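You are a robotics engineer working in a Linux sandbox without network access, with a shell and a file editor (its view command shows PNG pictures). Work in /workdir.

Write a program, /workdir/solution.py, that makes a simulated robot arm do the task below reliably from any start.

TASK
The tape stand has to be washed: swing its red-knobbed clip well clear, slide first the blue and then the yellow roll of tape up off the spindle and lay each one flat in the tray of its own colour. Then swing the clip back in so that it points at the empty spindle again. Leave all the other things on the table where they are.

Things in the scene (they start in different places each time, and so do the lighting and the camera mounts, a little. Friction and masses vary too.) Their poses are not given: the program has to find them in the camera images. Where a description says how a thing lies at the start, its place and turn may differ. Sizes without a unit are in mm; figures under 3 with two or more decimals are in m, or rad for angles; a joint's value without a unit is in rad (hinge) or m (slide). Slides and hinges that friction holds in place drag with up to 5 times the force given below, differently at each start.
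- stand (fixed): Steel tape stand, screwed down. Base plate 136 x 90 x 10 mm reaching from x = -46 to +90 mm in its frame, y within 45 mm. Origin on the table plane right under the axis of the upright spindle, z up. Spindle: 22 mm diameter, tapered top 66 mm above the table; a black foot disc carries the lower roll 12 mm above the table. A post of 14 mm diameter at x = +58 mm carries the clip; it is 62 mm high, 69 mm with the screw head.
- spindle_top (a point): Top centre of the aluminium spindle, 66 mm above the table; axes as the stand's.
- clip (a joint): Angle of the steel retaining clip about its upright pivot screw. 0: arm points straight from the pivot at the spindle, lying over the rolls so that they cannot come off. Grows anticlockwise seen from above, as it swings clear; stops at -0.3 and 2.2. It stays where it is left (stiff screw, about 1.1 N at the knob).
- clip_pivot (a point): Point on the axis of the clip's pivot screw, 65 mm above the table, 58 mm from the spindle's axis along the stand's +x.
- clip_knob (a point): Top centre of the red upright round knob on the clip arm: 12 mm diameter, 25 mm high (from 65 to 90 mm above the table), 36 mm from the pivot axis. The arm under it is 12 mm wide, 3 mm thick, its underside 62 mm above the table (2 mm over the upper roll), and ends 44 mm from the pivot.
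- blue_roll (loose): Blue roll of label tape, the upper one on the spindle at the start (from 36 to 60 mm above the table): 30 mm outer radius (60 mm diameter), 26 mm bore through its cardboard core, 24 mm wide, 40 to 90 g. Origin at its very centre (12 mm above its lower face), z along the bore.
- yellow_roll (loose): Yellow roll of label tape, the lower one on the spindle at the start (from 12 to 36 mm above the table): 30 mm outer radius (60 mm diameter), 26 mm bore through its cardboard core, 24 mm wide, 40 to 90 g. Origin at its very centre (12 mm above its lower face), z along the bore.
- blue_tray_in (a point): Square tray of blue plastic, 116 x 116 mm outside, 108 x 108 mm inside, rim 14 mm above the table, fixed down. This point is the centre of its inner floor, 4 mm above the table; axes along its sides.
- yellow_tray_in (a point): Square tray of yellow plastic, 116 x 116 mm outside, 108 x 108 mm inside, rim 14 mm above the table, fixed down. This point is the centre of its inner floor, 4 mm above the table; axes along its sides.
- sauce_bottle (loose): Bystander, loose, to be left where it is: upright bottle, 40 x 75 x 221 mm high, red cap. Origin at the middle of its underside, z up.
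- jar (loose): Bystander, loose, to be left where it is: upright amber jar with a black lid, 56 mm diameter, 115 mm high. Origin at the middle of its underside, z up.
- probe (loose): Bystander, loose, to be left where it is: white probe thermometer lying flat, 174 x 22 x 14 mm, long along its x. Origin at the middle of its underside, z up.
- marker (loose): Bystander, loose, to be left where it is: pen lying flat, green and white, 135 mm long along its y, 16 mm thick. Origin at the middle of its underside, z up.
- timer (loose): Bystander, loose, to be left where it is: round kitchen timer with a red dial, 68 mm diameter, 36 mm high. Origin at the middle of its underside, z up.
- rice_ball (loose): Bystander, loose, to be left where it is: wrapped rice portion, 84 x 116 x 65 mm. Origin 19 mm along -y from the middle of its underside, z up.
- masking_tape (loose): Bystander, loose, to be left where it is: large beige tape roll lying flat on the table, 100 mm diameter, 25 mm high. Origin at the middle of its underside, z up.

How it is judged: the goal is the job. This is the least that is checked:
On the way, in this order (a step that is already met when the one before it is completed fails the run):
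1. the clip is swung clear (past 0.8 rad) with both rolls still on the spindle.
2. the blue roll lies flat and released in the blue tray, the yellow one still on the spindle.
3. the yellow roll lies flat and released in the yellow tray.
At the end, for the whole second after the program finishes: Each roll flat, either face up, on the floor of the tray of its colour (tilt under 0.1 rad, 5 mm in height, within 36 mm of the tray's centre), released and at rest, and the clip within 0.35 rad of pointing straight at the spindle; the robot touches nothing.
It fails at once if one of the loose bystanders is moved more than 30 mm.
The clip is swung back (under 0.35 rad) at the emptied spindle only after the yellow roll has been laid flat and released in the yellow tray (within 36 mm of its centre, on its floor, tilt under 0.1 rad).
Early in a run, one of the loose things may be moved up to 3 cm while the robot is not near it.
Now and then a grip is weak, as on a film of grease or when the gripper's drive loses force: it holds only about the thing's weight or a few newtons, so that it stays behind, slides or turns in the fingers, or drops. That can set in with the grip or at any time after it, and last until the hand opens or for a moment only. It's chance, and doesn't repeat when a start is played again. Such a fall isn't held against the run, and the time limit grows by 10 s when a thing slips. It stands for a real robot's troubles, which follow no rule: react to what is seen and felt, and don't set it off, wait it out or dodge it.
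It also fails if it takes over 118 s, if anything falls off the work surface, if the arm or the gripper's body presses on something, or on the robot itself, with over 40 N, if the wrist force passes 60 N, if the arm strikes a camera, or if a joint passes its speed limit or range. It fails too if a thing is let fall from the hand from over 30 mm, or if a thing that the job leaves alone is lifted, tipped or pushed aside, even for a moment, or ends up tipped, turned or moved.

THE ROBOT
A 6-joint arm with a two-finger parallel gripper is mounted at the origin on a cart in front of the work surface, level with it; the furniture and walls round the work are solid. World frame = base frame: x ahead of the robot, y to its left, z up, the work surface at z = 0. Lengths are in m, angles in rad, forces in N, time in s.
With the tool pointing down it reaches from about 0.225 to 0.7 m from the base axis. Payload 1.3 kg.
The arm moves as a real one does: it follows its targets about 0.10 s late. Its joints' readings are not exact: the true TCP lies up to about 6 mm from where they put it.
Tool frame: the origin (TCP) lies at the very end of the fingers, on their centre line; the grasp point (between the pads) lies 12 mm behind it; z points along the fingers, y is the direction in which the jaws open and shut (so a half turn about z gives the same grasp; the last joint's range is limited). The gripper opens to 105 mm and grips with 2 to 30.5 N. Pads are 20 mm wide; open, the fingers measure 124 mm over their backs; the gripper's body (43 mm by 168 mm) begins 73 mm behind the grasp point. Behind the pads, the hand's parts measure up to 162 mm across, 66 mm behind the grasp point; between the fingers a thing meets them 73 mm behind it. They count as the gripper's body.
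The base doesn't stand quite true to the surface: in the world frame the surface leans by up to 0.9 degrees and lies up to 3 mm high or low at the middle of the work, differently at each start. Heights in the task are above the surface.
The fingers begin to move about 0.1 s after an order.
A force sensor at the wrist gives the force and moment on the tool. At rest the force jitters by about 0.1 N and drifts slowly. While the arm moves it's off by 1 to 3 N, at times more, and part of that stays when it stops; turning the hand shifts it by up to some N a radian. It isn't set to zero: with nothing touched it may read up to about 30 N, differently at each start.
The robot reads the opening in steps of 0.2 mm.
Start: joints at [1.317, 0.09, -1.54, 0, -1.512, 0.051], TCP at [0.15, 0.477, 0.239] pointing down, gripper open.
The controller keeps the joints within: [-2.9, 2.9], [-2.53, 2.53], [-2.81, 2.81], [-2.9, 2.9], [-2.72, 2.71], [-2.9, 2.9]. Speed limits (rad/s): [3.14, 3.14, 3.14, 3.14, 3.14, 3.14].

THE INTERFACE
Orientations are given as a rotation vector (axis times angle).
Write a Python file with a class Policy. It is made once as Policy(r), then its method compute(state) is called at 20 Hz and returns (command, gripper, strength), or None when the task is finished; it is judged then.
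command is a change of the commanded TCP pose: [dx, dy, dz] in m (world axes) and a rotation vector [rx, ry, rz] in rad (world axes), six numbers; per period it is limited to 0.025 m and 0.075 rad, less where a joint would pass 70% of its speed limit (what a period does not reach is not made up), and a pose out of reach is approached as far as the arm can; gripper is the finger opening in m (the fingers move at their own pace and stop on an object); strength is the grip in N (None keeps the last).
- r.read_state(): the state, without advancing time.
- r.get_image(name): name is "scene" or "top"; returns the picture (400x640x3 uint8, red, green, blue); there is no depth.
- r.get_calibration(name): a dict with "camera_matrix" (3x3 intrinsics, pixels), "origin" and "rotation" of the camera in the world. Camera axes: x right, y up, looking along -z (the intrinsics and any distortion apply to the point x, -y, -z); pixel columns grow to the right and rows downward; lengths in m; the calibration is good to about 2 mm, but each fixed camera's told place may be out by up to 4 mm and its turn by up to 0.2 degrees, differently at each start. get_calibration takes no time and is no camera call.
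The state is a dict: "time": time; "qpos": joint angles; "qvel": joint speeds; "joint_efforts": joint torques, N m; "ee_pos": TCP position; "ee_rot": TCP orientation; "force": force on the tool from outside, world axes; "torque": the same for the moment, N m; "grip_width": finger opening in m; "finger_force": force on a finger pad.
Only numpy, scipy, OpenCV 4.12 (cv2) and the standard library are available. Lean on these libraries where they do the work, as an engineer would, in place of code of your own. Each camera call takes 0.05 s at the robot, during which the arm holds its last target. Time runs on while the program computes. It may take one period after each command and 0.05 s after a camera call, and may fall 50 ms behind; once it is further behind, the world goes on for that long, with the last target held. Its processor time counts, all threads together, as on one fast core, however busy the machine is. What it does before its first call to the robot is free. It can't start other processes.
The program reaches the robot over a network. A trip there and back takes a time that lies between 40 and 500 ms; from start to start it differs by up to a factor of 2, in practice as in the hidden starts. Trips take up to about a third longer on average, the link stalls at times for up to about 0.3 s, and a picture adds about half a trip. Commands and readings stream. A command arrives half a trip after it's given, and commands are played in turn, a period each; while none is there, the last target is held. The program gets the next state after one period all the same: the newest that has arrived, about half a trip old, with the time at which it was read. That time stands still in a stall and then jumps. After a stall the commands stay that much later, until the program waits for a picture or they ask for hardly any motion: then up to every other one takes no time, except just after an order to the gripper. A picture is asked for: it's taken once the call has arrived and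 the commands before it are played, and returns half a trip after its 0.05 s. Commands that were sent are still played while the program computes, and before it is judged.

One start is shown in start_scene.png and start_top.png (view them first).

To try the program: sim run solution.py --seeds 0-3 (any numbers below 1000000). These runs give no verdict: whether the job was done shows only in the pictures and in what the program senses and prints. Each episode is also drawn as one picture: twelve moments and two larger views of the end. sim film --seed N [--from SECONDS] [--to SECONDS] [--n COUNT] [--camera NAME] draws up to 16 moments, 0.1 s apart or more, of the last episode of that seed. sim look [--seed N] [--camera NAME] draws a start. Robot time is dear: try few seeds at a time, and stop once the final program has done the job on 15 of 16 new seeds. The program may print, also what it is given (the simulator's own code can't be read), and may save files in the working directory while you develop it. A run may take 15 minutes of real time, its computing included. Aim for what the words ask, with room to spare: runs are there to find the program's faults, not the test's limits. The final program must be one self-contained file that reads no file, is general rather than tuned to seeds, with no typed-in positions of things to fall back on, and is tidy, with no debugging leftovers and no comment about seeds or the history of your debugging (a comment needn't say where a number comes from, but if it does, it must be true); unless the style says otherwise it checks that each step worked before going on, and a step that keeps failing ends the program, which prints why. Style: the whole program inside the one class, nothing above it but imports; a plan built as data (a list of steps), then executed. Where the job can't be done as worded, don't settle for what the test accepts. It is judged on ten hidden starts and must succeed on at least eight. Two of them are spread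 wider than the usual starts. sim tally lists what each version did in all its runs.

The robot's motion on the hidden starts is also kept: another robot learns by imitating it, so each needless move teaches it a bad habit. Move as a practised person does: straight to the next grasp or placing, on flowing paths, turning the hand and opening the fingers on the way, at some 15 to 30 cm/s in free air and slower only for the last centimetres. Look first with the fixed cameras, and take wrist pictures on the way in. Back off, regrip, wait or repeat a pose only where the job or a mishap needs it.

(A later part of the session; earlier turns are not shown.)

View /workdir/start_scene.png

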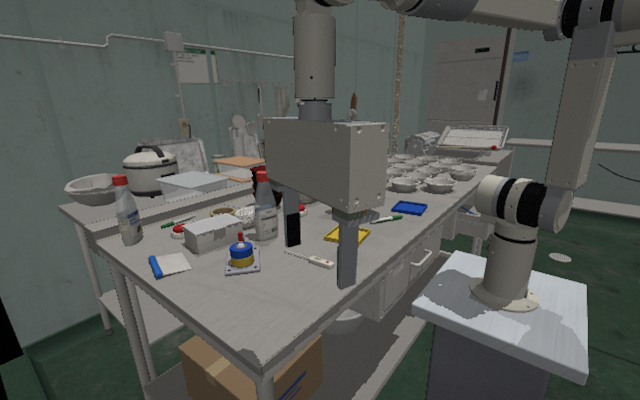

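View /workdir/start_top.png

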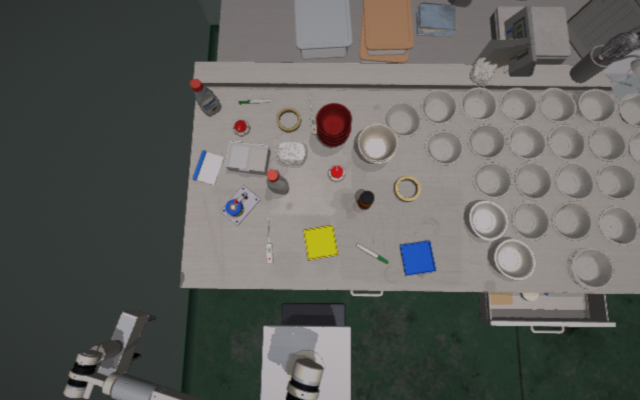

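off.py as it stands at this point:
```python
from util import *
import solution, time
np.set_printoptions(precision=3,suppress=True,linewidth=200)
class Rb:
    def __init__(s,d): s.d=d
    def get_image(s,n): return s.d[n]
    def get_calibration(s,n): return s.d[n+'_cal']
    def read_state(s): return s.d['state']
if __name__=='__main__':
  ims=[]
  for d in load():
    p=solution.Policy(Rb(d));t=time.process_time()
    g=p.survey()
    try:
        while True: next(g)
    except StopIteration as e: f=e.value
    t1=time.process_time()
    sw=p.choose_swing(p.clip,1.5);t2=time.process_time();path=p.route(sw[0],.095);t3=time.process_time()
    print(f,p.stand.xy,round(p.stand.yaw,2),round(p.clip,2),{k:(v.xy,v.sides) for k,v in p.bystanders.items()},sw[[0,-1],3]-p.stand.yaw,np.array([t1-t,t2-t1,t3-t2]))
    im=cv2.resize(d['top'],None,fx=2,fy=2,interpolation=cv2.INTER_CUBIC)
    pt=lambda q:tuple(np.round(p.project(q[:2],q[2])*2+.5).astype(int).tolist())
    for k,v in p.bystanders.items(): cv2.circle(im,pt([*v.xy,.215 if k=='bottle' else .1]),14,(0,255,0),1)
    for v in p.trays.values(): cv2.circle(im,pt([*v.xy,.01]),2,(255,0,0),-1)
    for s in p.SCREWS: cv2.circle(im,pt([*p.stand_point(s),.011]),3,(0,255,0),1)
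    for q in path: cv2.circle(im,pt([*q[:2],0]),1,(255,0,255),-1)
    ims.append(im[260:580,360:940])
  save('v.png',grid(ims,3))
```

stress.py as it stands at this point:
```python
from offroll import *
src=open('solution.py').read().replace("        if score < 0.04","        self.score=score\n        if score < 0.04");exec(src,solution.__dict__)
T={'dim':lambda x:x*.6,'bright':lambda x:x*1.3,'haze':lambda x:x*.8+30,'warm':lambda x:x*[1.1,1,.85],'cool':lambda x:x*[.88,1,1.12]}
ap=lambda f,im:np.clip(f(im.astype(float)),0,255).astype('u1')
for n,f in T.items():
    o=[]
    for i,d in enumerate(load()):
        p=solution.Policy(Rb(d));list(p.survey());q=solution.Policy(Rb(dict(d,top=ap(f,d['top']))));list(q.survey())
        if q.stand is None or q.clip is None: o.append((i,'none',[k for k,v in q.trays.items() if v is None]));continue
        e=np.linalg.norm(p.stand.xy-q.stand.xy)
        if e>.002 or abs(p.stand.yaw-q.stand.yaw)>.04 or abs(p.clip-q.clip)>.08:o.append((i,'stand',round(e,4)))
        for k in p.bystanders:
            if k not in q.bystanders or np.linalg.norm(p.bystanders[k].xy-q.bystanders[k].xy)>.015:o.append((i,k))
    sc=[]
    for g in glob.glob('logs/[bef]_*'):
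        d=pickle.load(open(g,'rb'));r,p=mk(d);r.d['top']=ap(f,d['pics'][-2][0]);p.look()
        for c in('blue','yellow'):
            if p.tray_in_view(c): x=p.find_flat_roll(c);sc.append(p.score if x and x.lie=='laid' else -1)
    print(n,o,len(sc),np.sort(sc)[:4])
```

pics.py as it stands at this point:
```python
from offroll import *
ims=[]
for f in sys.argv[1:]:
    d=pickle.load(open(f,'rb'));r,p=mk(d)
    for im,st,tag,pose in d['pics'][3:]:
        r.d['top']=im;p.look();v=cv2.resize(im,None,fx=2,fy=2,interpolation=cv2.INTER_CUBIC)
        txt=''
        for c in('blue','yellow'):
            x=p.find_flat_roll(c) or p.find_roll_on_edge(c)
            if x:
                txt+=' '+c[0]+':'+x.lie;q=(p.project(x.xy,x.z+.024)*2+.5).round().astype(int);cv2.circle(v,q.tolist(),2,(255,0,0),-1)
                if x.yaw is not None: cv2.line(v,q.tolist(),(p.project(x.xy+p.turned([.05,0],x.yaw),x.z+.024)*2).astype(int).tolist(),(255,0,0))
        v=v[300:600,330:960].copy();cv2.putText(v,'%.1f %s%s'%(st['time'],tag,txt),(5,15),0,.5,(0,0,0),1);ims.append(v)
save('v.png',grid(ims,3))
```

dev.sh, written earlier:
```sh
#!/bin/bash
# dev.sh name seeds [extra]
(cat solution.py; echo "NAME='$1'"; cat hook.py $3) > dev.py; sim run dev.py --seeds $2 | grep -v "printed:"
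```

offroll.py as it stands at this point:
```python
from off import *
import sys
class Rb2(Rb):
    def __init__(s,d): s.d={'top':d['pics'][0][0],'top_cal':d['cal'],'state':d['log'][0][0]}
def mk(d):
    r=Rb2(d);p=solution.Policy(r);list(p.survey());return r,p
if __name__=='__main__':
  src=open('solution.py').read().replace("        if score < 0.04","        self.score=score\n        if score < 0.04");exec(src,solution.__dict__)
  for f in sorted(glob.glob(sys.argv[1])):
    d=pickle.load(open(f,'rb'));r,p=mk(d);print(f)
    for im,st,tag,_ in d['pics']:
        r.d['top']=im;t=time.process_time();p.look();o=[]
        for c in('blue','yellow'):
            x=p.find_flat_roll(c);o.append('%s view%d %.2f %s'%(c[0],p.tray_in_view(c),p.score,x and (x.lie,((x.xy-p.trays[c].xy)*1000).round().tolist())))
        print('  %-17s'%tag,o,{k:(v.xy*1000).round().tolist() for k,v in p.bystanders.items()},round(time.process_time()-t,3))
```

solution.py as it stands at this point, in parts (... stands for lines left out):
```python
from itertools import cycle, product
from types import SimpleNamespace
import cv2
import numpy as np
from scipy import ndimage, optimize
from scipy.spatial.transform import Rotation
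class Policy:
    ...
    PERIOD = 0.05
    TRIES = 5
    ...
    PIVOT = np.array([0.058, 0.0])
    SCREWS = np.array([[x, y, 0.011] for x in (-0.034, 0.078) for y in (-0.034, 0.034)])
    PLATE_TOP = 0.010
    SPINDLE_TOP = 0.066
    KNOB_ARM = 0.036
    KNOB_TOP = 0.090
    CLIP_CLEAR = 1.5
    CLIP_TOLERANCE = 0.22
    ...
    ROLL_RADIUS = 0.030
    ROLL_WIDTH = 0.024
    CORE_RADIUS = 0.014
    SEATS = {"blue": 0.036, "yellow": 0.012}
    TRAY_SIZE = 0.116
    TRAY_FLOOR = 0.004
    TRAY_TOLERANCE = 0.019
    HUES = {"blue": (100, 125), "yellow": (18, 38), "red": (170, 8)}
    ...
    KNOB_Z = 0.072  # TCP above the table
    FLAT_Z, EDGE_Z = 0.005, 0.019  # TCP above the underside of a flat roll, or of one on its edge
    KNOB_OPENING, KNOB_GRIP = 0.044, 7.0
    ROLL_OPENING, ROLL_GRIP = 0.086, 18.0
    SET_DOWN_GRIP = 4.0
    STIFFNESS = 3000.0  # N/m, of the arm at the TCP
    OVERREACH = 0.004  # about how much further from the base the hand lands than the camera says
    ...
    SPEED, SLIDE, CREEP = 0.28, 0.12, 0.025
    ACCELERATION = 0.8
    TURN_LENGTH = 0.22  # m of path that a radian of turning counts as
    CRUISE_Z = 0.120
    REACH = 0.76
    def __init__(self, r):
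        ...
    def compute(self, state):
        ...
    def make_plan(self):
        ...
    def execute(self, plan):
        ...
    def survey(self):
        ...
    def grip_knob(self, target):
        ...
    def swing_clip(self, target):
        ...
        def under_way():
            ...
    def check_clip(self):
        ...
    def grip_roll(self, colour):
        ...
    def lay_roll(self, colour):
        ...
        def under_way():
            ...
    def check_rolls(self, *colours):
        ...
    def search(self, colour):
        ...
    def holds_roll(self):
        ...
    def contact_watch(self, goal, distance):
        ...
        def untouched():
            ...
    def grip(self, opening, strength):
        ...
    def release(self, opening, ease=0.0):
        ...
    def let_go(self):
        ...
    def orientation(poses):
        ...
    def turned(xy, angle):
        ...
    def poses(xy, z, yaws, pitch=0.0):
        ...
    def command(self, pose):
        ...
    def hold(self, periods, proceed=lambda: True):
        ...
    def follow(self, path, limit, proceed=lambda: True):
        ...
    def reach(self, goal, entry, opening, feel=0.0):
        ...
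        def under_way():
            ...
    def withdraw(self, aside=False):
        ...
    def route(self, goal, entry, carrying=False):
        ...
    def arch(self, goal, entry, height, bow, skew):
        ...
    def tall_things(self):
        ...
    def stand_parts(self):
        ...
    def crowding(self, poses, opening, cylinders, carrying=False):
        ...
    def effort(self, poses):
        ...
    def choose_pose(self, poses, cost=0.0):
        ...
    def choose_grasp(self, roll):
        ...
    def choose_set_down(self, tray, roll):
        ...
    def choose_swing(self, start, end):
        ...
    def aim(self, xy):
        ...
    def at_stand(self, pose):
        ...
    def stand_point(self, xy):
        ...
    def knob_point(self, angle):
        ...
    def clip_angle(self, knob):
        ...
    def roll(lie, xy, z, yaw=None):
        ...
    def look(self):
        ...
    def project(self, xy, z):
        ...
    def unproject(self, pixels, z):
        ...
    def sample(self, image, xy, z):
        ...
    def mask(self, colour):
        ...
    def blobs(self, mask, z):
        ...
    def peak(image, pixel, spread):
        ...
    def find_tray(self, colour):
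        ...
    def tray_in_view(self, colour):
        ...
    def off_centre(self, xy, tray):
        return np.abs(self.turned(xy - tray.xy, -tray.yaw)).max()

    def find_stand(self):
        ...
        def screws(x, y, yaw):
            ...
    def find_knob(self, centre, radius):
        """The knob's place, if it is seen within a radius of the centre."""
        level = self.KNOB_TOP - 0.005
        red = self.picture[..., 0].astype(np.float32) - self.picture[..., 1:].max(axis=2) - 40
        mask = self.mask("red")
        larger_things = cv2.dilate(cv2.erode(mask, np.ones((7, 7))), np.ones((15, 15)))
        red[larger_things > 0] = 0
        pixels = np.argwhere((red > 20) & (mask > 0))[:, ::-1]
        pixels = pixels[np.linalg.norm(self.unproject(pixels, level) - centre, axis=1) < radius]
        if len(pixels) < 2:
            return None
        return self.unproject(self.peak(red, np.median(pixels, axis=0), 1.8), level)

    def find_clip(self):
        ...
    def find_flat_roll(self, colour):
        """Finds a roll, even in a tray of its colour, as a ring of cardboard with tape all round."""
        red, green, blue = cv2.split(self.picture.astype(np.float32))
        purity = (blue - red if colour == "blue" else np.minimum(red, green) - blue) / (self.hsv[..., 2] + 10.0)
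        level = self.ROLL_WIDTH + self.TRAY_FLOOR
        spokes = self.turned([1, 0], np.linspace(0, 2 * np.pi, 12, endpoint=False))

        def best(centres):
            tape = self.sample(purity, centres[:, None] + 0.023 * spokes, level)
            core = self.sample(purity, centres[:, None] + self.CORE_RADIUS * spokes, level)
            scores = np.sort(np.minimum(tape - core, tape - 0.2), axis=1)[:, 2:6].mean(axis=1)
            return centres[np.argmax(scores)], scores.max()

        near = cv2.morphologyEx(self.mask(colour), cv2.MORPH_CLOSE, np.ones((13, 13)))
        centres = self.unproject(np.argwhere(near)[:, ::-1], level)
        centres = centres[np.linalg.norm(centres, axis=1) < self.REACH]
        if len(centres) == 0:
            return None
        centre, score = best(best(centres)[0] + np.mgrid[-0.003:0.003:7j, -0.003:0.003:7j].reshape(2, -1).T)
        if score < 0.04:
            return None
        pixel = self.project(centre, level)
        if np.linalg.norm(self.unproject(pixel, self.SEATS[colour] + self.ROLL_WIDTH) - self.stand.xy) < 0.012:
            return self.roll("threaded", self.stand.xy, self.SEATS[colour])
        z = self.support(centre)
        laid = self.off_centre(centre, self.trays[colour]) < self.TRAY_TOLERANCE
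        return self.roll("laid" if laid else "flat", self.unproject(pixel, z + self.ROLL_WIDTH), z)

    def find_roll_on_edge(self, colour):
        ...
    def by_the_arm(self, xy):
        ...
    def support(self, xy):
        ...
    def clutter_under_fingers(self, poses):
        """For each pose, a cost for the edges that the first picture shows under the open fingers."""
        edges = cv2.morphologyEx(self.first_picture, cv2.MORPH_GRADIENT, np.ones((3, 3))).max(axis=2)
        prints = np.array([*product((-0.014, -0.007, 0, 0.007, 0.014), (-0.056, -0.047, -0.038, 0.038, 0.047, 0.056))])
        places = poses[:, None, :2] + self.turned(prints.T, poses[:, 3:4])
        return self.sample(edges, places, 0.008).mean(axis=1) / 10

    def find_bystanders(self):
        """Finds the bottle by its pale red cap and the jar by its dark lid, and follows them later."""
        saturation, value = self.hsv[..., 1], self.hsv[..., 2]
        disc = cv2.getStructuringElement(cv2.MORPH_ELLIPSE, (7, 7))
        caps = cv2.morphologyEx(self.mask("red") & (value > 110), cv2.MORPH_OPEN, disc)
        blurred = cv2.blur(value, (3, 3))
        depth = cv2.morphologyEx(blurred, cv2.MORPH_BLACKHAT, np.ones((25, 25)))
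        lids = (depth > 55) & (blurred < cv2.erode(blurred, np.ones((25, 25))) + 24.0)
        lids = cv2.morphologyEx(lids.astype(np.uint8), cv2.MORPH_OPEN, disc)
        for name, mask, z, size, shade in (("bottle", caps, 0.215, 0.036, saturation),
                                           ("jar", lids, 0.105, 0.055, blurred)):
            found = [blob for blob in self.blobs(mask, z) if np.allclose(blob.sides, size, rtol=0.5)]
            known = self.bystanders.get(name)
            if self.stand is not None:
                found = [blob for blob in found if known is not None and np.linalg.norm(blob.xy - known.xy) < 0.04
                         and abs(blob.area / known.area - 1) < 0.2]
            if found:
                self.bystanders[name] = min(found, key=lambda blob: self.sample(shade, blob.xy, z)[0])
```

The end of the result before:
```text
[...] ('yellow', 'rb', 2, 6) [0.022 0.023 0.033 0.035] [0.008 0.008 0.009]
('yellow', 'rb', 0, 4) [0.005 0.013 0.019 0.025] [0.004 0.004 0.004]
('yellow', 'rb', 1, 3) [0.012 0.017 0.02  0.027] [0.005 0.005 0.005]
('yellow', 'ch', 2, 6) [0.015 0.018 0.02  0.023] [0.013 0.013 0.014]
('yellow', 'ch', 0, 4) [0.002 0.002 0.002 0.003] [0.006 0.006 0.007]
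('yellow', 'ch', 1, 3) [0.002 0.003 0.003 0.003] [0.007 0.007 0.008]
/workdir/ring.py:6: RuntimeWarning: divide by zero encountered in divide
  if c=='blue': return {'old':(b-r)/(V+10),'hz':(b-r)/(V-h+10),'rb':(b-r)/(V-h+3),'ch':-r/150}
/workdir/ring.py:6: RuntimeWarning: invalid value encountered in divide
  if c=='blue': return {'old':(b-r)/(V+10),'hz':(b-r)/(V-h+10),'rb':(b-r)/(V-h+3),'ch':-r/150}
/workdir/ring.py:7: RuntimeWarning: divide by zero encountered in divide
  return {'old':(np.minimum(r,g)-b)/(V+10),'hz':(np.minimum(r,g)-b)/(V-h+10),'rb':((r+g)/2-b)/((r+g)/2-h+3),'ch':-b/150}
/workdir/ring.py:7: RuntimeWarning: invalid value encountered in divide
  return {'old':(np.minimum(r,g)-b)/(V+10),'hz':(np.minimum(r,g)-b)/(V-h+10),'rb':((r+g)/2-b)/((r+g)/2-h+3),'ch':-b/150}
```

```bash
cd /workdir; cat > ring2.py <<'E'
from offroll import *
np.set_printoptions(precision=2,suppress=True,linewidth=220)
T={'id':lambda x:x,'dim':lambda x:x*.7,'bright':lambda x:x*1.25,'haze':lambda x:x*.8+30,'warm':lambda x:x*[1.08,1,.9],'cool':lambda x:x*[.92,1,1.08]}
ap=lambda f,im:np.clip(f(im.astype(float)),0,255).astype('u1')
ims=[];res={}
for g in sorted(glob.glob('logs/[abcefgh]_*')):
  d=pickle.load(open(g,'rb'));r,p=mk(d);c='yellow'
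  items=[(x[0],0) for x in d['pics'] if round(x[1]['time']) in(41,52,63,75)] if 'h_' in g else [(d['pics'][-2][0],1)]
  for im,lab in items:
    o=[]
    for n,f in T.items():
      r.d['top']=ap(f,im);p.look();t=p.trays[c]
      R_,G,B=cv2.split(p.picture.astype('f4'));h=np.percentile(p.picture[::4,::4].min(2),.2);Y=(R_+G)/2
      F=(Y-B)/np.maximum(Y-h,10)
      C=t.xy+p.turned(np.mgrid[-.03:.03:41j,-.03:.03:41j],t.yaw).reshape(-1,2);sp=p.turned([1,0],np.linspace(0,2*np.pi,12,endpoint=False))
      S=lambda F,rad:p.sample(F,C[:,None]+rad*sp,.028)
      D=np.sort(S(F,.023)-S(F,.014),1);s=D[:,2:6].mean(1)
      F2=(np.minimum(R_,G)-B)/(p.hsv[...,2]+10.);D2=np.sort(S(F2,.023)-S(F2,.014),1)[:,2:6].mean(1)
      Yo=S(Y,.023);un=np.median(np.abs(Yo-np.median(Yo,1,keepdims=True)),1)/Yo.mean(1)
      i=(D2).argmax()
      o.append((s.max(),D2[i],s[i],un[i],(S(F2,.003).mean(1)-S(F2,.014).mean(1))[i]))
    o=np.array(o);print(g,lab,h,o[0],o.min(0) if lab else o.max(0))
    ims.append(zoom(im,proj(d['cal'],np.r_[t.xy,.01]),20,6))
save('v.png',grid(ims,8))
E
python3 ring2.py
```

View /workdir/v.png

```text
logs/a_41994.pkl 1 9.0 [0.21 0.25 0.21 0.   0.24] [0.18 0.21 0.18 0.   0.2 ]
logs/a_47770.pkl 1 17.0 [0.15 0.19 0.15 0.01 0.19] [0.13 0.17 0.13 0.   0.17]
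logs/a_50357.pkl 1 3.998000000000001 [0.26 0.28 0.26 0.   0.26] [0.22 0.24 0.22 0.   0.22]
logs/a_52532.pkl 1 17.0 [0.04 0.11 0.04 0.01 0.11] [0.02 0.1  0.02 0.   0.11]
logs/b_47770.pkl 1 16.0 [0.14 0.18 0.14 0.   0.18] [0.12 0.16 0.12 0.   0.16]
logs/b_50074.pkl 1 16.0 [0.1  0.15 0.1  0.   0.18] [0.09 0.06 0.09 0.   0.09]
logs/b_51758.pkl 1 14.0 [0.16 0.23 0.16 0.   0.25] [0.14 0.13 0.14 0.   0.15]
logs/b_52532.pkl 1 17.0 [0.05 0.12 0.04 0.01 0.12] [0.02 0.11 0.02 0.   0.11]
logs/c_48345.pkl 1 10.0 [0.09 0.16 0.09 0.   0.18] [0.08 0.07 0.08 0.   0.1 ]
logs/c_51652.pkl 1 22.0 [0.1  0.16 0.1  0.   0.08] [0.08 0.09 0.08 0.   0.03]
logs/e_50486.pkl 1 33.0 [0.09 0.15 0.09 0.   0.17] [0.08 0.13 0.08 0.   0.14]
logs/e_53217.pkl 1 14.998000000000001 [0.12 0.18 0.12 0.   0.17] [0.11 0.13 0.1  0.   0.14]
logs/e_62075.pkl 1 34.0 [0.06 0.13 0.06 0.   0.16] [0.05 0.04 0.05 0.   0.03]
logs/e_63070.pkl 1 15.0 [0.15 0.18 0.15 0.   0.17] [0.13 0.16 0.13 0.   0.15]
logs/f_48345.pkl 1 10.0 [0.09 0.16 0.09 0.   0.19] [0.07 0.08 0.07 0.   0.1 ]
logs/g_41993.pkl 1 9.0 [0.21 0.26 0.21 0.   0.25] [0.18 0.23 0.18 0.   0.21]
logs/g_50356.pkl 1 5.0 [0.22 0.25 0.22 0.01 0.22] [0.19 0.21 0.19 0.   0.2 ]
logs/h_41993.pkl 0 8.0 [ 0.01  0.06 -0.01  0.01 -0.  ] [ 0.01  0.09 -0.    0.01 -0.  ]
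logs/h_41993.pkl 0 9.0 [ 0.01  0.05 -0.02  0.01 -0.  ] [ 0.01  0.1  -0.02  0.02 -0.  ]
logs/h_41993.pkl 0 8.0 [ 0.01  0.06 -0.02  0.07  0.01] [ 0.01  0.1  -0.02  0.07  0.02]
logs/h_41993.pkl 0 7.0 [ 0.01  0.06 -0.02  0.01 -0.01] [ 0.01  0.13 -0.01  0.04  0.01]
```

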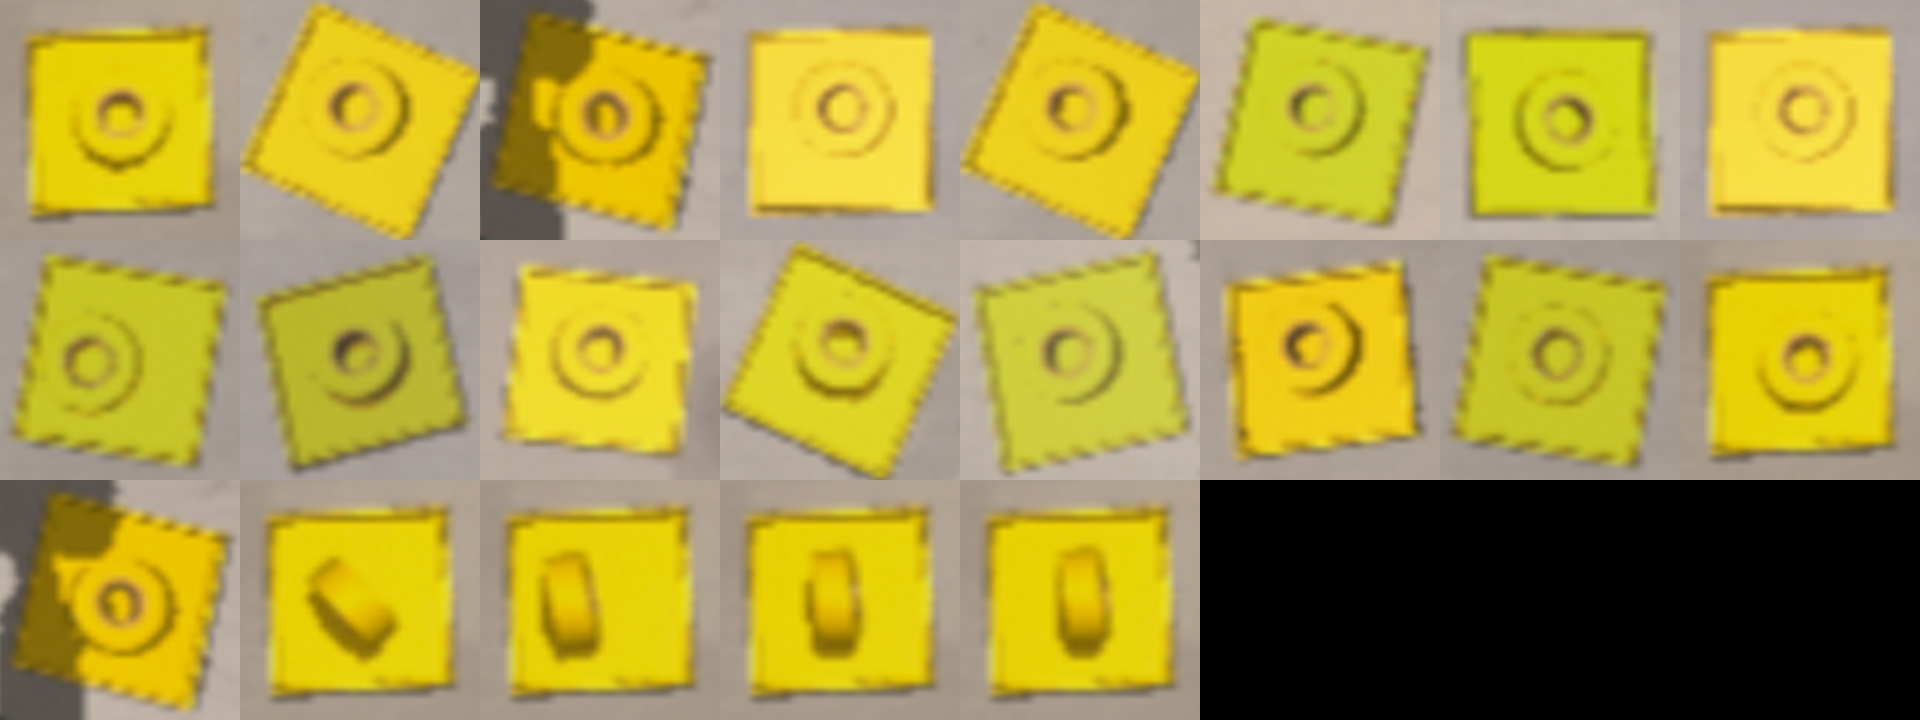

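```bash
cd /workdir; python3 - <<'E'
s=open('solution.py').read()
def rep(a,b):
    global s
    assert s.count(a)==1,a
    s=s.replace(a,b)
rep("else np.minimum(red, green) - blue)","else green - blue)")
rep("""            scores = np.sort(np.minimum(tape - core, tape - 0.2), axis=1)[:, 2:6].mean(axis=1)
""","""            bore = self.sample(purity, centres[:, None] + 0.004 * spokes[::3], level)
            scores = np.sort(np.minimum(tape - core, tape - 0.2), axis=1)[:, 2:6].mean(axis=1)
            # In its own tray the floor must show through the bore, or the ring is only a patch of shade.
            at_home = self.off_centre(centres, self.trays[colour]) < self.TRAY_SIZE / 2 - self.CORE_RADIUS
            scores = np.where(at_home, np.minimum(scores, bore.mean(axis=1) - core.mean(axis=1)), scores)
""")
rep("np.abs(self.turned(xy - tray.xy, -tray.yaw)).max()","np.abs(self.turned((xy - tray.xy).T, -tray.yaw)).max(axis=-1)")
rep("""        red = self.picture[..., 0].astype(np.float32) - self.picture[..., 1:].max(axis=2) - 40
""","""        red = self.picture[..., 0].astype(np.float32) - 1.35 * self.picture[..., 1:].max(axis=2)
""")
rep("(red > 20) & (mask > 0)","(red > 10) & (mask > 0)")
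open('solution.py','w').write(s)
E
cat > ring3.py <<'E'
from offroll import *
src=open('solution.py').read().replace("        if score < 0.0","        self.score=score\n        if score < 0.0");exec(src,solution.__dict__)
T={'id':lambda x:x,'dim':lambda x:x*.7,'bright':lambda x:x*1.25,'haze':lambda x:x*.8+30,'warm':lambda x:x*[1.08,1,.9],'cool':lambda x:x*[.92,1,1.08]}
ap=lambda f,im:np.clip(f(im.astype(float)),0,255).astype('u1')
for g in sorted(glob.glob('logs/[bcefgh]_*')):
  d=pickle.load(open(g,'rb'));r,p=mk(d)
  items=[(x[0],'yellow') for x in d['pics'] if round(x[1]['time']) in(43,54,66,78)]+[(d['pics'][4][0],'blue')] if 'h_' in g else [(d['pics'][-2][0],'yellow'),(d['pics'][-2][0],'blue'),(d['pics'][0][0],'yellow')]
  o=[]
  for im,c in items:
    s=[]
    for n,f in T.items():
      r.d['top']=ap(f,im);p.look();x=p.find_flat_roll(c);s.append(p.score)
    o.append('%.2f[%.2f %.2f]'%(s[0],min(s),max(s)))
    if 'h_' in g:
        r.d['top']=im;p.look();x=p.find_roll_on_edge(c);print(x and (((x.xy-p.trays[c].xy)*1000).round(),np.degrees(x.yaw)))
  print(g,o)
E
python3 ring3.py; python3 - <<'E'
from off import *
T={'dim':(13,lambda x:x*.6),'bright':(0,lambda x:x*1.3),'b2':(15,lambda x:x*1.3),'haze':(0,lambda x:x*.8+30),'cool':(5,lambda x:x*[.88,1,1.12])}
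D=load()
for n,(i,f) in T.items():
    d=D[i];p=solution.Policy(Rb(d));list(p.survey());q=solution.Policy(Rb(dict(d,top=np.clip(f(d['top']*1.),0,255).astype('u1'))));list(q.survey())
    print(n,p.bystanders['jar'].xy,q.bystanders.get('jar'))
E
```

```text
Traceback (most recent call last):
  File "/workdir/ring3.py", line 6, in <module>
    d=pickle.load(open(g,'rb'));r,p=mk(d)
                                    ~~^^^
  File "/workdir/offroll.py", line 6, in mk
    r=Rb2(d);p=solution.Policy(r);list(p.survey());return r,p
                                  ~~~~^^^^^^^^^^^^
  File "<string>", line 135, in survey
  File "<string>", line 611, in find_stand
  File "<string>", line 640, in find_knob
  File "<string>", line 581, in peak
cv2.error: OpenCV(4.12.0) /io/opencv/modules/imgproc/src/samplers.cpp:420: error: (-210:Unsupported format or combination of formats) Unsupported combination of input and output formats in function 'getRectSubPix'

Traceback (most recent call last):
  File "<stdin>", line 5, in <module>
  File "/workdir/solution.py", line 135, in survey
    self.stand = self.find_stand()
                 ~~~~~~~~~~~~~~~^^
  File "/workdir/solution.py", line 611, in find_stand
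    knob = self.find_knob(spindle, 0.042)
  File "/workdir/solution.py", line 640, in find_knob
    return self.unproject(self.peak(red, np.median(pixels, axis=0), 1.8), level)
                          ~~~~~~~~~^^^^^^^^^^^^^^^^^^^^^^^^^^^^^^^^^^^^^
  File "/workdir/solution.py", line 581, in peak
    patch = np.maximum(cv2.getRectSubPix(image, (11, 11), tuple(pixel)), 0) + 1e-9
                       ~~~~~~~~~~~~~~~~~^^^^^^^^^^^^^^^^^^^^^^^^^^^^^^^
cv2.error: OpenCV(4.12.0) /io/opencv/modules/imgproc/src/samplers.cpp:420: error: (-210:Unsupported format or combination of formats) Unsupported combination of input and output formats in function 'getRectSubPix'
```

```bash
cd /workdir; sed -i 's/red = self.picture\[..., 0\].astype(np.float32) - 1.35 \* self.picture\[..., 1:\].max(axis=2)/red = (self.picture[..., 0] - 1.35 * self.picture[..., 1:].max(axis=2)).astype(np.float32)/' solution.py; python3 ring3.py; cat > jar.py <<'E'
from off import *
T={'dim':(13,lambda x:x*.6),'bright':(0,lambda x:x*1.3),'b2':(15,lambda x:x*1.3),'haze':(0,lambda x:x*.8+30),'cool':(5,lambda x:x*[.88,1,1.12])}
D=load()
for n,(i,f) in T.items():
    d=D[i];p=solution.Policy(Rb(d));list(p.survey());q=solution.Policy(Rb(dict(d,top=np.clip(f(d['top']*1.),0,255).astype('u1'))));list(q.survey())
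    print(n,p.bystanders['jar'].xy,q.bystanders.get('jar'))
E
python3 jar.py
```

```text
logs/b_47770.pkl ['0.18[0.16 0.23]', '0.47[0.38 0.48]', '0.00[0.00 0.00]']
logs/b_50074.pkl ['0.16[0.13 0.16]', '0.41[0.35 0.45]', '0.00[0.00 0.00]']
logs/b_51758.pkl ['0.23[0.20 0.23]', '0.39[0.34 0.43]', '0.00[0.00 0.00]']
logs/b_52532.pkl ['0.11[0.10 0.13]', '0.37[0.31 0.39]', '0.00[0.00 0.00]']
logs/c_48345.pkl ['0.16[0.13 0.16]', '0.41[0.36 0.47]', '0.00[0.00 0.00]']
logs/c_51652.pkl ['0.14[0.12 0.14]', '0.31[0.27 0.33]', '0.00[0.00 0.00]']
logs/e_50486.pkl ['0.15[0.13 0.16]', '0.32[0.27 0.35]', '0.00[0.00 0.00]']
logs/e_53217.pkl ['0.17[0.15 0.18]', '0.36[0.31 0.40]', '0.00[0.00 0.00]']
logs/e_62075.pkl ['0.13[0.10 0.14]', '0.30[0.26 0.30]', '0.00[0.00 0.00]']
logs/e_63070.pkl ['0.17[0.15 0.24]', '0.46[0.38 0.48]', '0.00[0.00 0.00]']
logs/f_48345.pkl ['0.17[0.14 0.17]', '0.38[0.32 0.45]', '0.00[0.00 0.00]']
logs/g_41993.pkl ['0.26[0.23 0.32]', '0.47[0.38 0.48]', '0.00[0.00 0.00]']
logs/g_50356.pkl ['0.23[0.20 0.28]', '0.37[0.30 0.37]', '0.00[0.00 0.00]']
(array([-10.,   6.]), np.float64(-45.93532180786133))
(array([-8., 17.]), np.float64(-89.85018962621689))
(array([-5., -4.]), np.float64(89.78524780273438))
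(array([-11.,  12.]), np.float64(86.8141860961914))
logs/h_41993.pkl ['0.02[0.02 0.03]', '0.03[0.02 0.07]', '0.03[0.03 0.08]', '0.01[0.01 0.02]']
dim [ 0.6   -0.196] None
bright [ 0.644 -0.158] namespace(xy=array([ 0.825, -0.073]), sides=array([0.028, 0.054]), yaw=np.float64(-0.4990005547688092), area=0.0011584751233292279)
b2 [ 0.608 -0.151] namespace(xy=array([ 0.825, -0.061]), sides=array([0.032, 0.058]), yaw=np.float64(-0.32590034365681164), area=0.0013706337005823244)
haze [ 0.644 -0.158] namespace(xy=array([ 0.825, -0.073]), sides=array([0.028, 0.054]), yaw=np.float64(-0.4990005547688092), area=0.001188259616821008)
cool [ 0.632 -0.195] namespace(xy=array([ 0.828, -0.06 ]), sides=array([0.033, 0.044]), yaw=np.float64(-0.7995417458936683), area=0.001076248344019759)
```

```bash
cd /workdir; python3 - <<'E'
s=open('solution.py').read()
def rep(a,b):
    global s
    assert s.count(a)==1,a
    s=s.replace(a,b)
rep("if score < 0.04","if score < 0.06")
rep("""        lids = (depth > 55) & (blurred < cv2.erode(blurred, np.ones((25, 25))) + 24.0)
""","""        neutral = cv2.multiply(saturation, value, scale=1 / 255) < 18
        lids = neutral & (depth > 35) & (blurred < cv2.erode(blurred, np.ones((25, 25))) + 24.0)
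""")
rep("lids, 0.105, 0.055,","lids, 0.115, 0.046,")
open('solution.py','w').write(s)
E
sed -i 's/score < 0.04/score < 0.06/g' stress.py offroll.py; python3 stress.py; python3 off.py | cut -c1-200;  ./dev.sh i 1 t_edge.py
```

```text
dim [(0, 'jar')] 18 [0.113 0.126 0.147 0.156]
bright [(0, 'jar')] 18 [0.095 0.115 0.132 0.132]
haze [(0, 'jar')] 18 [0.105 0.114 0.133 0.137]
warm [(0, 'jar'), (5, 'jar'), (6, 'jar'), (8, 'jar'), (11, 'jar'), (13, 'jar'), (15, 'jar'), (17, 'jar')] 18 [0.112 0.132 0.133 0.14 ]
cool [(0, 'jar'), (6, 'jar')] 18 [0.094 0.12  0.124 0.129]
None [0.525 0.342] 0.8 0.28 {'bottle': (array([0.578, 0.166]), array([0.034, 0.038])), 'jar': (array([0.224, 0.021]), array([0.026, 0.058]))} [0.583 1.2  ] [0.091 0.034 0.016]
None [ 0.504 -0.097] -0.73 0.1 {'bottle': (array([0.654, 0.149]), array([0.034, 0.039])), 'jar': (array([ 0.634, -0.188]), array([0.036, 0.041]))} [0.398 1.2  ] [0.095 0.031 0.016]
None [0.42  0.222] 1.1 -0.05 {'bottle': (array([0.656, 0.274]), array([0.037, 0.039])), 'jar': (array([ 0.598, -0.222]), array([0.038, 0.041]))} [0.245 1.2  ] [0.077 0.035 0.015]
None [ 0.478 -0.418] -0.91 -0.14 {'bottle': (array([0.608, 0.179]), array([0.035, 0.037])), 'jar': (array([ 0.63 , -0.181]), array([0.04 , 0.041]))} [0.16 1.2 ] [0.071 0.028 0.016]
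None [0.518 0.059] -0.55 0.28 {'bottle': (array([0.604, 0.171]), array([0.033, 0.034])), 'jar': (array([ 0.611, -0.167]), array([0.036, 0.04 ]))} [0.831 1.2  ] [0.071 0.028 0.019]
None [ 0.501 -0.352] -0.2 -0.05 {'bottle': (array([0.651, 0.187]), array([0.034, 0.039])), 'jar': (array([ 0.638, -0.199]), array([0.037, 0.041]))} [0.247 1.2  ] [0.07  0.029 0.016]
None [ 0.517 -0.321] 0.37 -0.12 {'bottle': (array([0.652, 0.19 ]), array([0.034, 0.035])), 'jar': (array([ 0.689, -0.214]), array([0.041, 0.046]))} [0.18 1.2 ] [0.074 0.028 0.016]
None [ 0.483 -0.366] -0.36 -0.09 {'bottle': (array([0.604, 0.185]), array([0.035, 0.037])), 'jar': (array([ 0.642, -0.201]), array([0.041, 0.042]))} [0.208 1.2  ] [0.117 0.054 0.029]
None [ 0.505 -0.358] -0.43 0.23 {'bottle': (array([0.71 , 0.093]), array([0.037, 0.04 ])), 'jar': (array([ 0.595, -0.192]), array([0.037, 0.041]))} [0.527 1.2  ] [0.113 0.052 0.03 ]
None [ 0.424 -0.135] -0.43 -0.09 {'bottle': (array([0.638, 0.149]), array([0.038, 0.039])), 'jar': (array([ 0.609, -0.182]), array([0.038, 0.041]))} [0.211 1.2  ] [0.123 0.054 0.025]
None [ 0.532 -0.375] 0.99 0.32 {'bottle': (array([0.724, 0.061]), array([0.034, 0.036])), 'jar': (array([ 0.674, -0.159]), array([0.037, 0.038]))} [0.619 0.7  ] [0.075 0.028 0.015]
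None [ 0.518 -0.094] 0.82 -0.11 {'bottle': (array([0.597, 0.151]), array([0.035, 0.037])), 'jar': (array([ 0.63 , -0.219]), array([0.036, 0.041]))} [0.188 1.2  ] [0.077 0.032 0.024]
None [ 0.562 -0.328] -0.17 0.25 {'bottle': (array([0.616, 0.158]), array([0.034, 0.035])), 'jar': (array([ 0.666, -0.151]), array([0.037, 0.042]))} [0.548 1.2  ] [0.078 0.028 0.015]
None [ 0.402 -0.365] -0.28 0.18 {'bottle': (array([0.661, 0.16 ]), array([0.035, 0.039])), 'jar': (array([ 0.606, -0.2  ]), array([0.043, 0.044]))} [0.482 1.2  ] [0.101 0.033 0.016]
None [0.456 0.337] 1.06 0.07 {'bottle': (array([0.641, 0.221]), array([0.037, 0.042])), 'jar': (array([ 0.629, -0.166]), array([0.039, 0.041]))} [0.367 1.2  ] [0.075 0.028 0.015]
None [0.621 0.118] -0.27 0.27 {'bottle': (array([0.564, 0.251]), array([0.033, 0.034])), 'jar': (array([ 0.615, -0.153]), array([0.039, 0.044]))} [0.274 1.2  ] [0.107 0.028 0.036]
None [ 0.372 -0.429] -0.34 -0.08 {'bottle': (array([0.65 , 0.216]), array([0.035, 0.036])), 'jar': (array([ 0.616, -0.183]), array([0.039, 0.042]))} [0.219 1.2  ] [0.078 0.028 0.023]
None [ 0.457 -0.088] -0.41 0.06 {'bottle': (array([0.627, 0.183]), array([0.035, 0.039])), 'jar': (array([ 0.615, -0.194]), array([0.039, 0.044]))} [0.356 1.2  ] [0.073 0.028 0.015]
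None [0.631 0.045] -0.15 0.13 {'bottle': (array([0.652, 0.169]), array([0.034, 0.036])), 'jar': (array([ 0.59 , -0.208]), array([0.036, 0.04 ]))} [0.931 1.2  ] [0.093 0.032 0.05 ]
None [0.367 0.371] 0.11 0.19 {'bottle': (array([0.632, 0.163]), array([0.034, 0.038])), 'jar': (array([ 0.616, -0.158]), array([0.039, 0.042]))} [0.487 1.2  ] [0.076 0.028 0.015]
seed 1: ran (56.39 s)
  peaks (forces smoothed over 0.04 s; joint_speed as a share of its limit): {'wrist_N': 14.38, 'joint_speed': 0.5}
    15.9 s, check blue: the blue roll is not lying flat in its tray
    38.5 s, check both rolls: the yellow roll is not lying flat in its tray
    Done.
    id 41993 felt [-2.9 -2.1] clip -0.15907899574847154
seed 1 drawn, picture: /workdir/pics/film_53_1.png
1 run
```

```bash
cd /workdir; python3 - <<'E'
s=open('solution.py').read()
a=s.index("    def find_bystanders(self):")
s=s[:a]+'''    def find_bystanders(self):
        """Finds the bottle by its pale red cap and the jar by its dark lid, and follows them later."""
        saturation, value = self.hsv[..., 1], self.hsv[..., 2]
        disc = cv2.getStructuringElement(cv2.MORPH_ELLIPSE, (7, 7))
        caps = cv2.morphologyEx(self.mask("red") & (value > 100), cv2.MORPH_OPEN, disc)
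        surroundings = cv2.morphologyEx(cv2.blur(self.picture[..., 1], (5, 5)), cv2.MORPH_CLOSE, np.ones((25, 25)))
        darkness = cv2.subtract(surroundings, cv2.blur(value, (7, 7)))
        lids = (darkness > 0.4 * surroundings) & (darkness > 0.85 * cv2.dilate(darkness, np.ones((25, 25))))
        for name, mask, z, sizes, likeness in (("bottle", caps, 0.215, (0.020, 0.055), 255 - saturation),
                                               ("jar", lids.astype(np.uint8), 0.110, (0.015, 0.090), darkness)):
            found = [blob for blob in self.blobs(mask, z)
                     if sizes[0] < blob.sides[0] and blob.sides[1] < sizes[1] and blob.xy[0] > 0.33]
            known = self.bystanders.get(name)
            if self.stand is not None:
                found = [blob for blob in found if known is not None and np.linalg.norm(blob.xy - known.xy) < 0.04
                         and abs(blob.area / known.area - 1) < 0.25]
            if found:
                self.bystanders[name] = max(found, key=lambda blob: self.sample(likeness, blob.xy, z)[0])
'''
open('solution.py','w').write(s)
E
python3 stress.py; python3 off.py | sed 's/.*jar/jar/' | cut -c1-60; python3 offroll.py 'logs/[ei]_*' | sed 's/\[".*{/{/; s/\[.b view.*{/{/'; python3 pics.py logs/i_41993.pkl
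```

View /workdir/pics/film_53_1.png

```text
dim [] 18 [0.113 0.126 0.147 0.156]
bright [] 18 [0.095 0.115 0.132 0.132]
haze [] 18 [0.105 0.114 0.133 0.137]
warm [] 18 [0.112 0.132 0.133 0.14 ]
cool [] 18 [0.094 0.12  0.124 0.129]
jar': (array([ 0.645, -0.16 ]), array([0.029, 0.045]))} [0.5
jar': (array([ 0.631, -0.187]), array([0.032, 0.034]))} [0.3
jar': (array([ 0.596, -0.22 ]), array([0.028, 0.039]))} [0.2
jar': (array([ 0.627, -0.179]), array([0.029, 0.033]))} [0.1
jar': (array([ 0.606, -0.167]), array([0.029, 0.037]))} [0.8
jar': (array([ 0.629, -0.194]), array([0.033, 0.052]))} [0.2
jar': (array([ 0.682, -0.213]), array([0.03 , 0.056]))} [0.1
jar': (array([ 0.633, -0.196]), array([0.03 , 0.051]))} [0.2
jar': (array([ 0.594, -0.187]), array([0.03 , 0.033]))} [0.5
jar': (array([ 0.607, -0.182]), array([0.025, 0.033]))} [0.2
jar': (array([ 0.661, -0.157]), array([0.029, 0.061]))} [0.6
jar': (array([ 0.629, -0.219]), array([0.03, 0.03]))} [0.188
jar': (array([ 0.656, -0.149]), array([0.03 , 0.055]))} [0.5
jar': (array([ 0.601, -0.196]), array([0.033, 0.046]))} [0.4
jar': (array([ 0.629, -0.165]), array([0.029, 0.03 ]))} [0.3
jar': (array([ 0.605, -0.151]), array([0.039, 0.044]))} [0.2
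jar': (array([ 0.608, -0.18 ]), array([0.03 , 0.049]))} [0.2
jar': (array([ 0.607, -0.191]), array([0.029, 0.047]))} [0.3
jar': (array([ 0.59 , -0.207]), array([0.029, 0.03 ]))} [0.9
jar': (array([ 0.616, -0.156]), array([0.029, 0.03 ]))} [0.4
logs/e_50486.pkl
  survey            {'bottle': [710.0, 93.0], 'jar': [594.0, -187.0]} 0.045
  grip closed clip  {'bottle': [710.0, 93.0], 'jar': [594.0, -187.0]} 0.044
  grip blue         {'bottle': [710.0, 93.0], 'jar': [594.0, -187.0]} 0.039
  grip yellow       {'bottle': [710.0, 93.0], 'jar': [594.0, -189.0]} 0.039
  grip open clip    {'bottle': [710.0, 93.0], 'jar': [592.0, -187.0]} 0.042
  check clip        {'bottle': [710.0, 93.0], 'jar': [594.0, -187.0]} 0.041
logs/e_53217.pkl
  survey            {'bottle': [724.0, 61.0], 'jar': [661.0, -157.0]} 0.039
  grip closed clip  {'bottle': [724.0, 61.0], 'jar': [661.0, -157.0]} 0.042
  grip blue         {'bottle': [724.0, 61.0], 'jar': [661.0, -157.0]} 0.039
  grip yellow       {'bottle': [724.0, 61.0], 'jar': [661.0, -157.0]} 0.045
  grip open clip    {'bottle': [724.0, 61.0], 'jar': [661.0, -157.0]} 0.04
  check clip        {'bottle': [724.0, 61.0], 'jar': [661.0, -157.0]} 0.04
logs/e_62075.pkl
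  survey            {'bottle': [563.0, 249.0], 'jar': [605.0, -151.0]} 0.038
  grip closed clip  {'bottle': [563.0, 251.0], 'jar': [604.0, -152.0]} 0.039
  grip blue         {'bottle': [563.0, 249.0], 'jar': [607.0, -150.0]} 0.04
  grip yellow       {'bottle': [563.0, 249.0], 'jar': [607.0, -150.0]} 0.037
  grip open clip    {'bottle': [563.0, 249.0], 'jar': [604.0, -152.0]} 0.042
  check clip        {'bottle': [563.0, 249.0], 'jar': [607.0, -150.0]} 0.042
logs/e_63070.pkl
  survey            {'bottle': [652.0, 169.0], 'jar': [590.0, -207.0]} 0.036
  grip closed clip  {'bottle': [652.0, 168.0], 'jar': [590.0, -207.0]} 0.037
  grip blue         {'bottle': [652.0, 169.0], 'jar': [590.0, -207.0]} 0.037
  grip yellow       {'bottle': [652.0, 168.0], 'jar': [590.0, -207.0]} 0.036
  grip open clip    {'bottle': [652.0, 168.0], 'jar': [590.0, -207.0]} 0.038
  check clip        {'bottle': [652.0, 168.0], 'jar': [590.0, -207.0]} 0.038
logs/i_41993.pkl
  survey            {'bottle': [655.0, 274.0], 'jar': [596.0, -220.0]} 0.035
  grip closed clip  {'bottle': [655.0, 274.0], 'jar': [594.0, -220.0]} 0.035
  grip blue         {'bottle': [656.0, 273.0], 'jar': [594.0, -220.0]} 0.037
  grip yellow       {'bottle': [655.0, 274.0], 'jar': [594.0, -220.0]} 0.049
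  grip blue         {'bottle': [656.0, 273.0], 'jar': [595.0, -219.0]} 0.041
  grip blue         {'bottle': [656.0, 273.0], 'jar': [596.0, -220.0]} 0.034
  lay blue          {'bottle': [655.0, 274.0], 'jar': [594.0, -220.0]} 0.034
  grip yellow       {'bottle': [655.0, 274.0], 'jar': [594.0, -220.0]} 0.03
  grip open clip    {'bottle': [654.0, 273.0], 'jar': [594.0, -220.0]} 0.033
  grip yellow       {'bottle': [656.0, 273.0], 'jar': [595.0, -219.0]} 0.033
  grip yellow       {'bottle': [655.0, 274.0], 'jar': [594.0, -220.0]} 0.032
  lay yellow        {'bottle': [656.0, 273.0], 'jar': [594.0, -220.0]} 0.035
  grip open clip    {'bottle': [654.0, 273.0], 'jar': [594.0, -220.0]} 0.034
  check clip        {'bottle': [654.0, 273.0], 'jar': [595.0, -219.0]} 0.034
```

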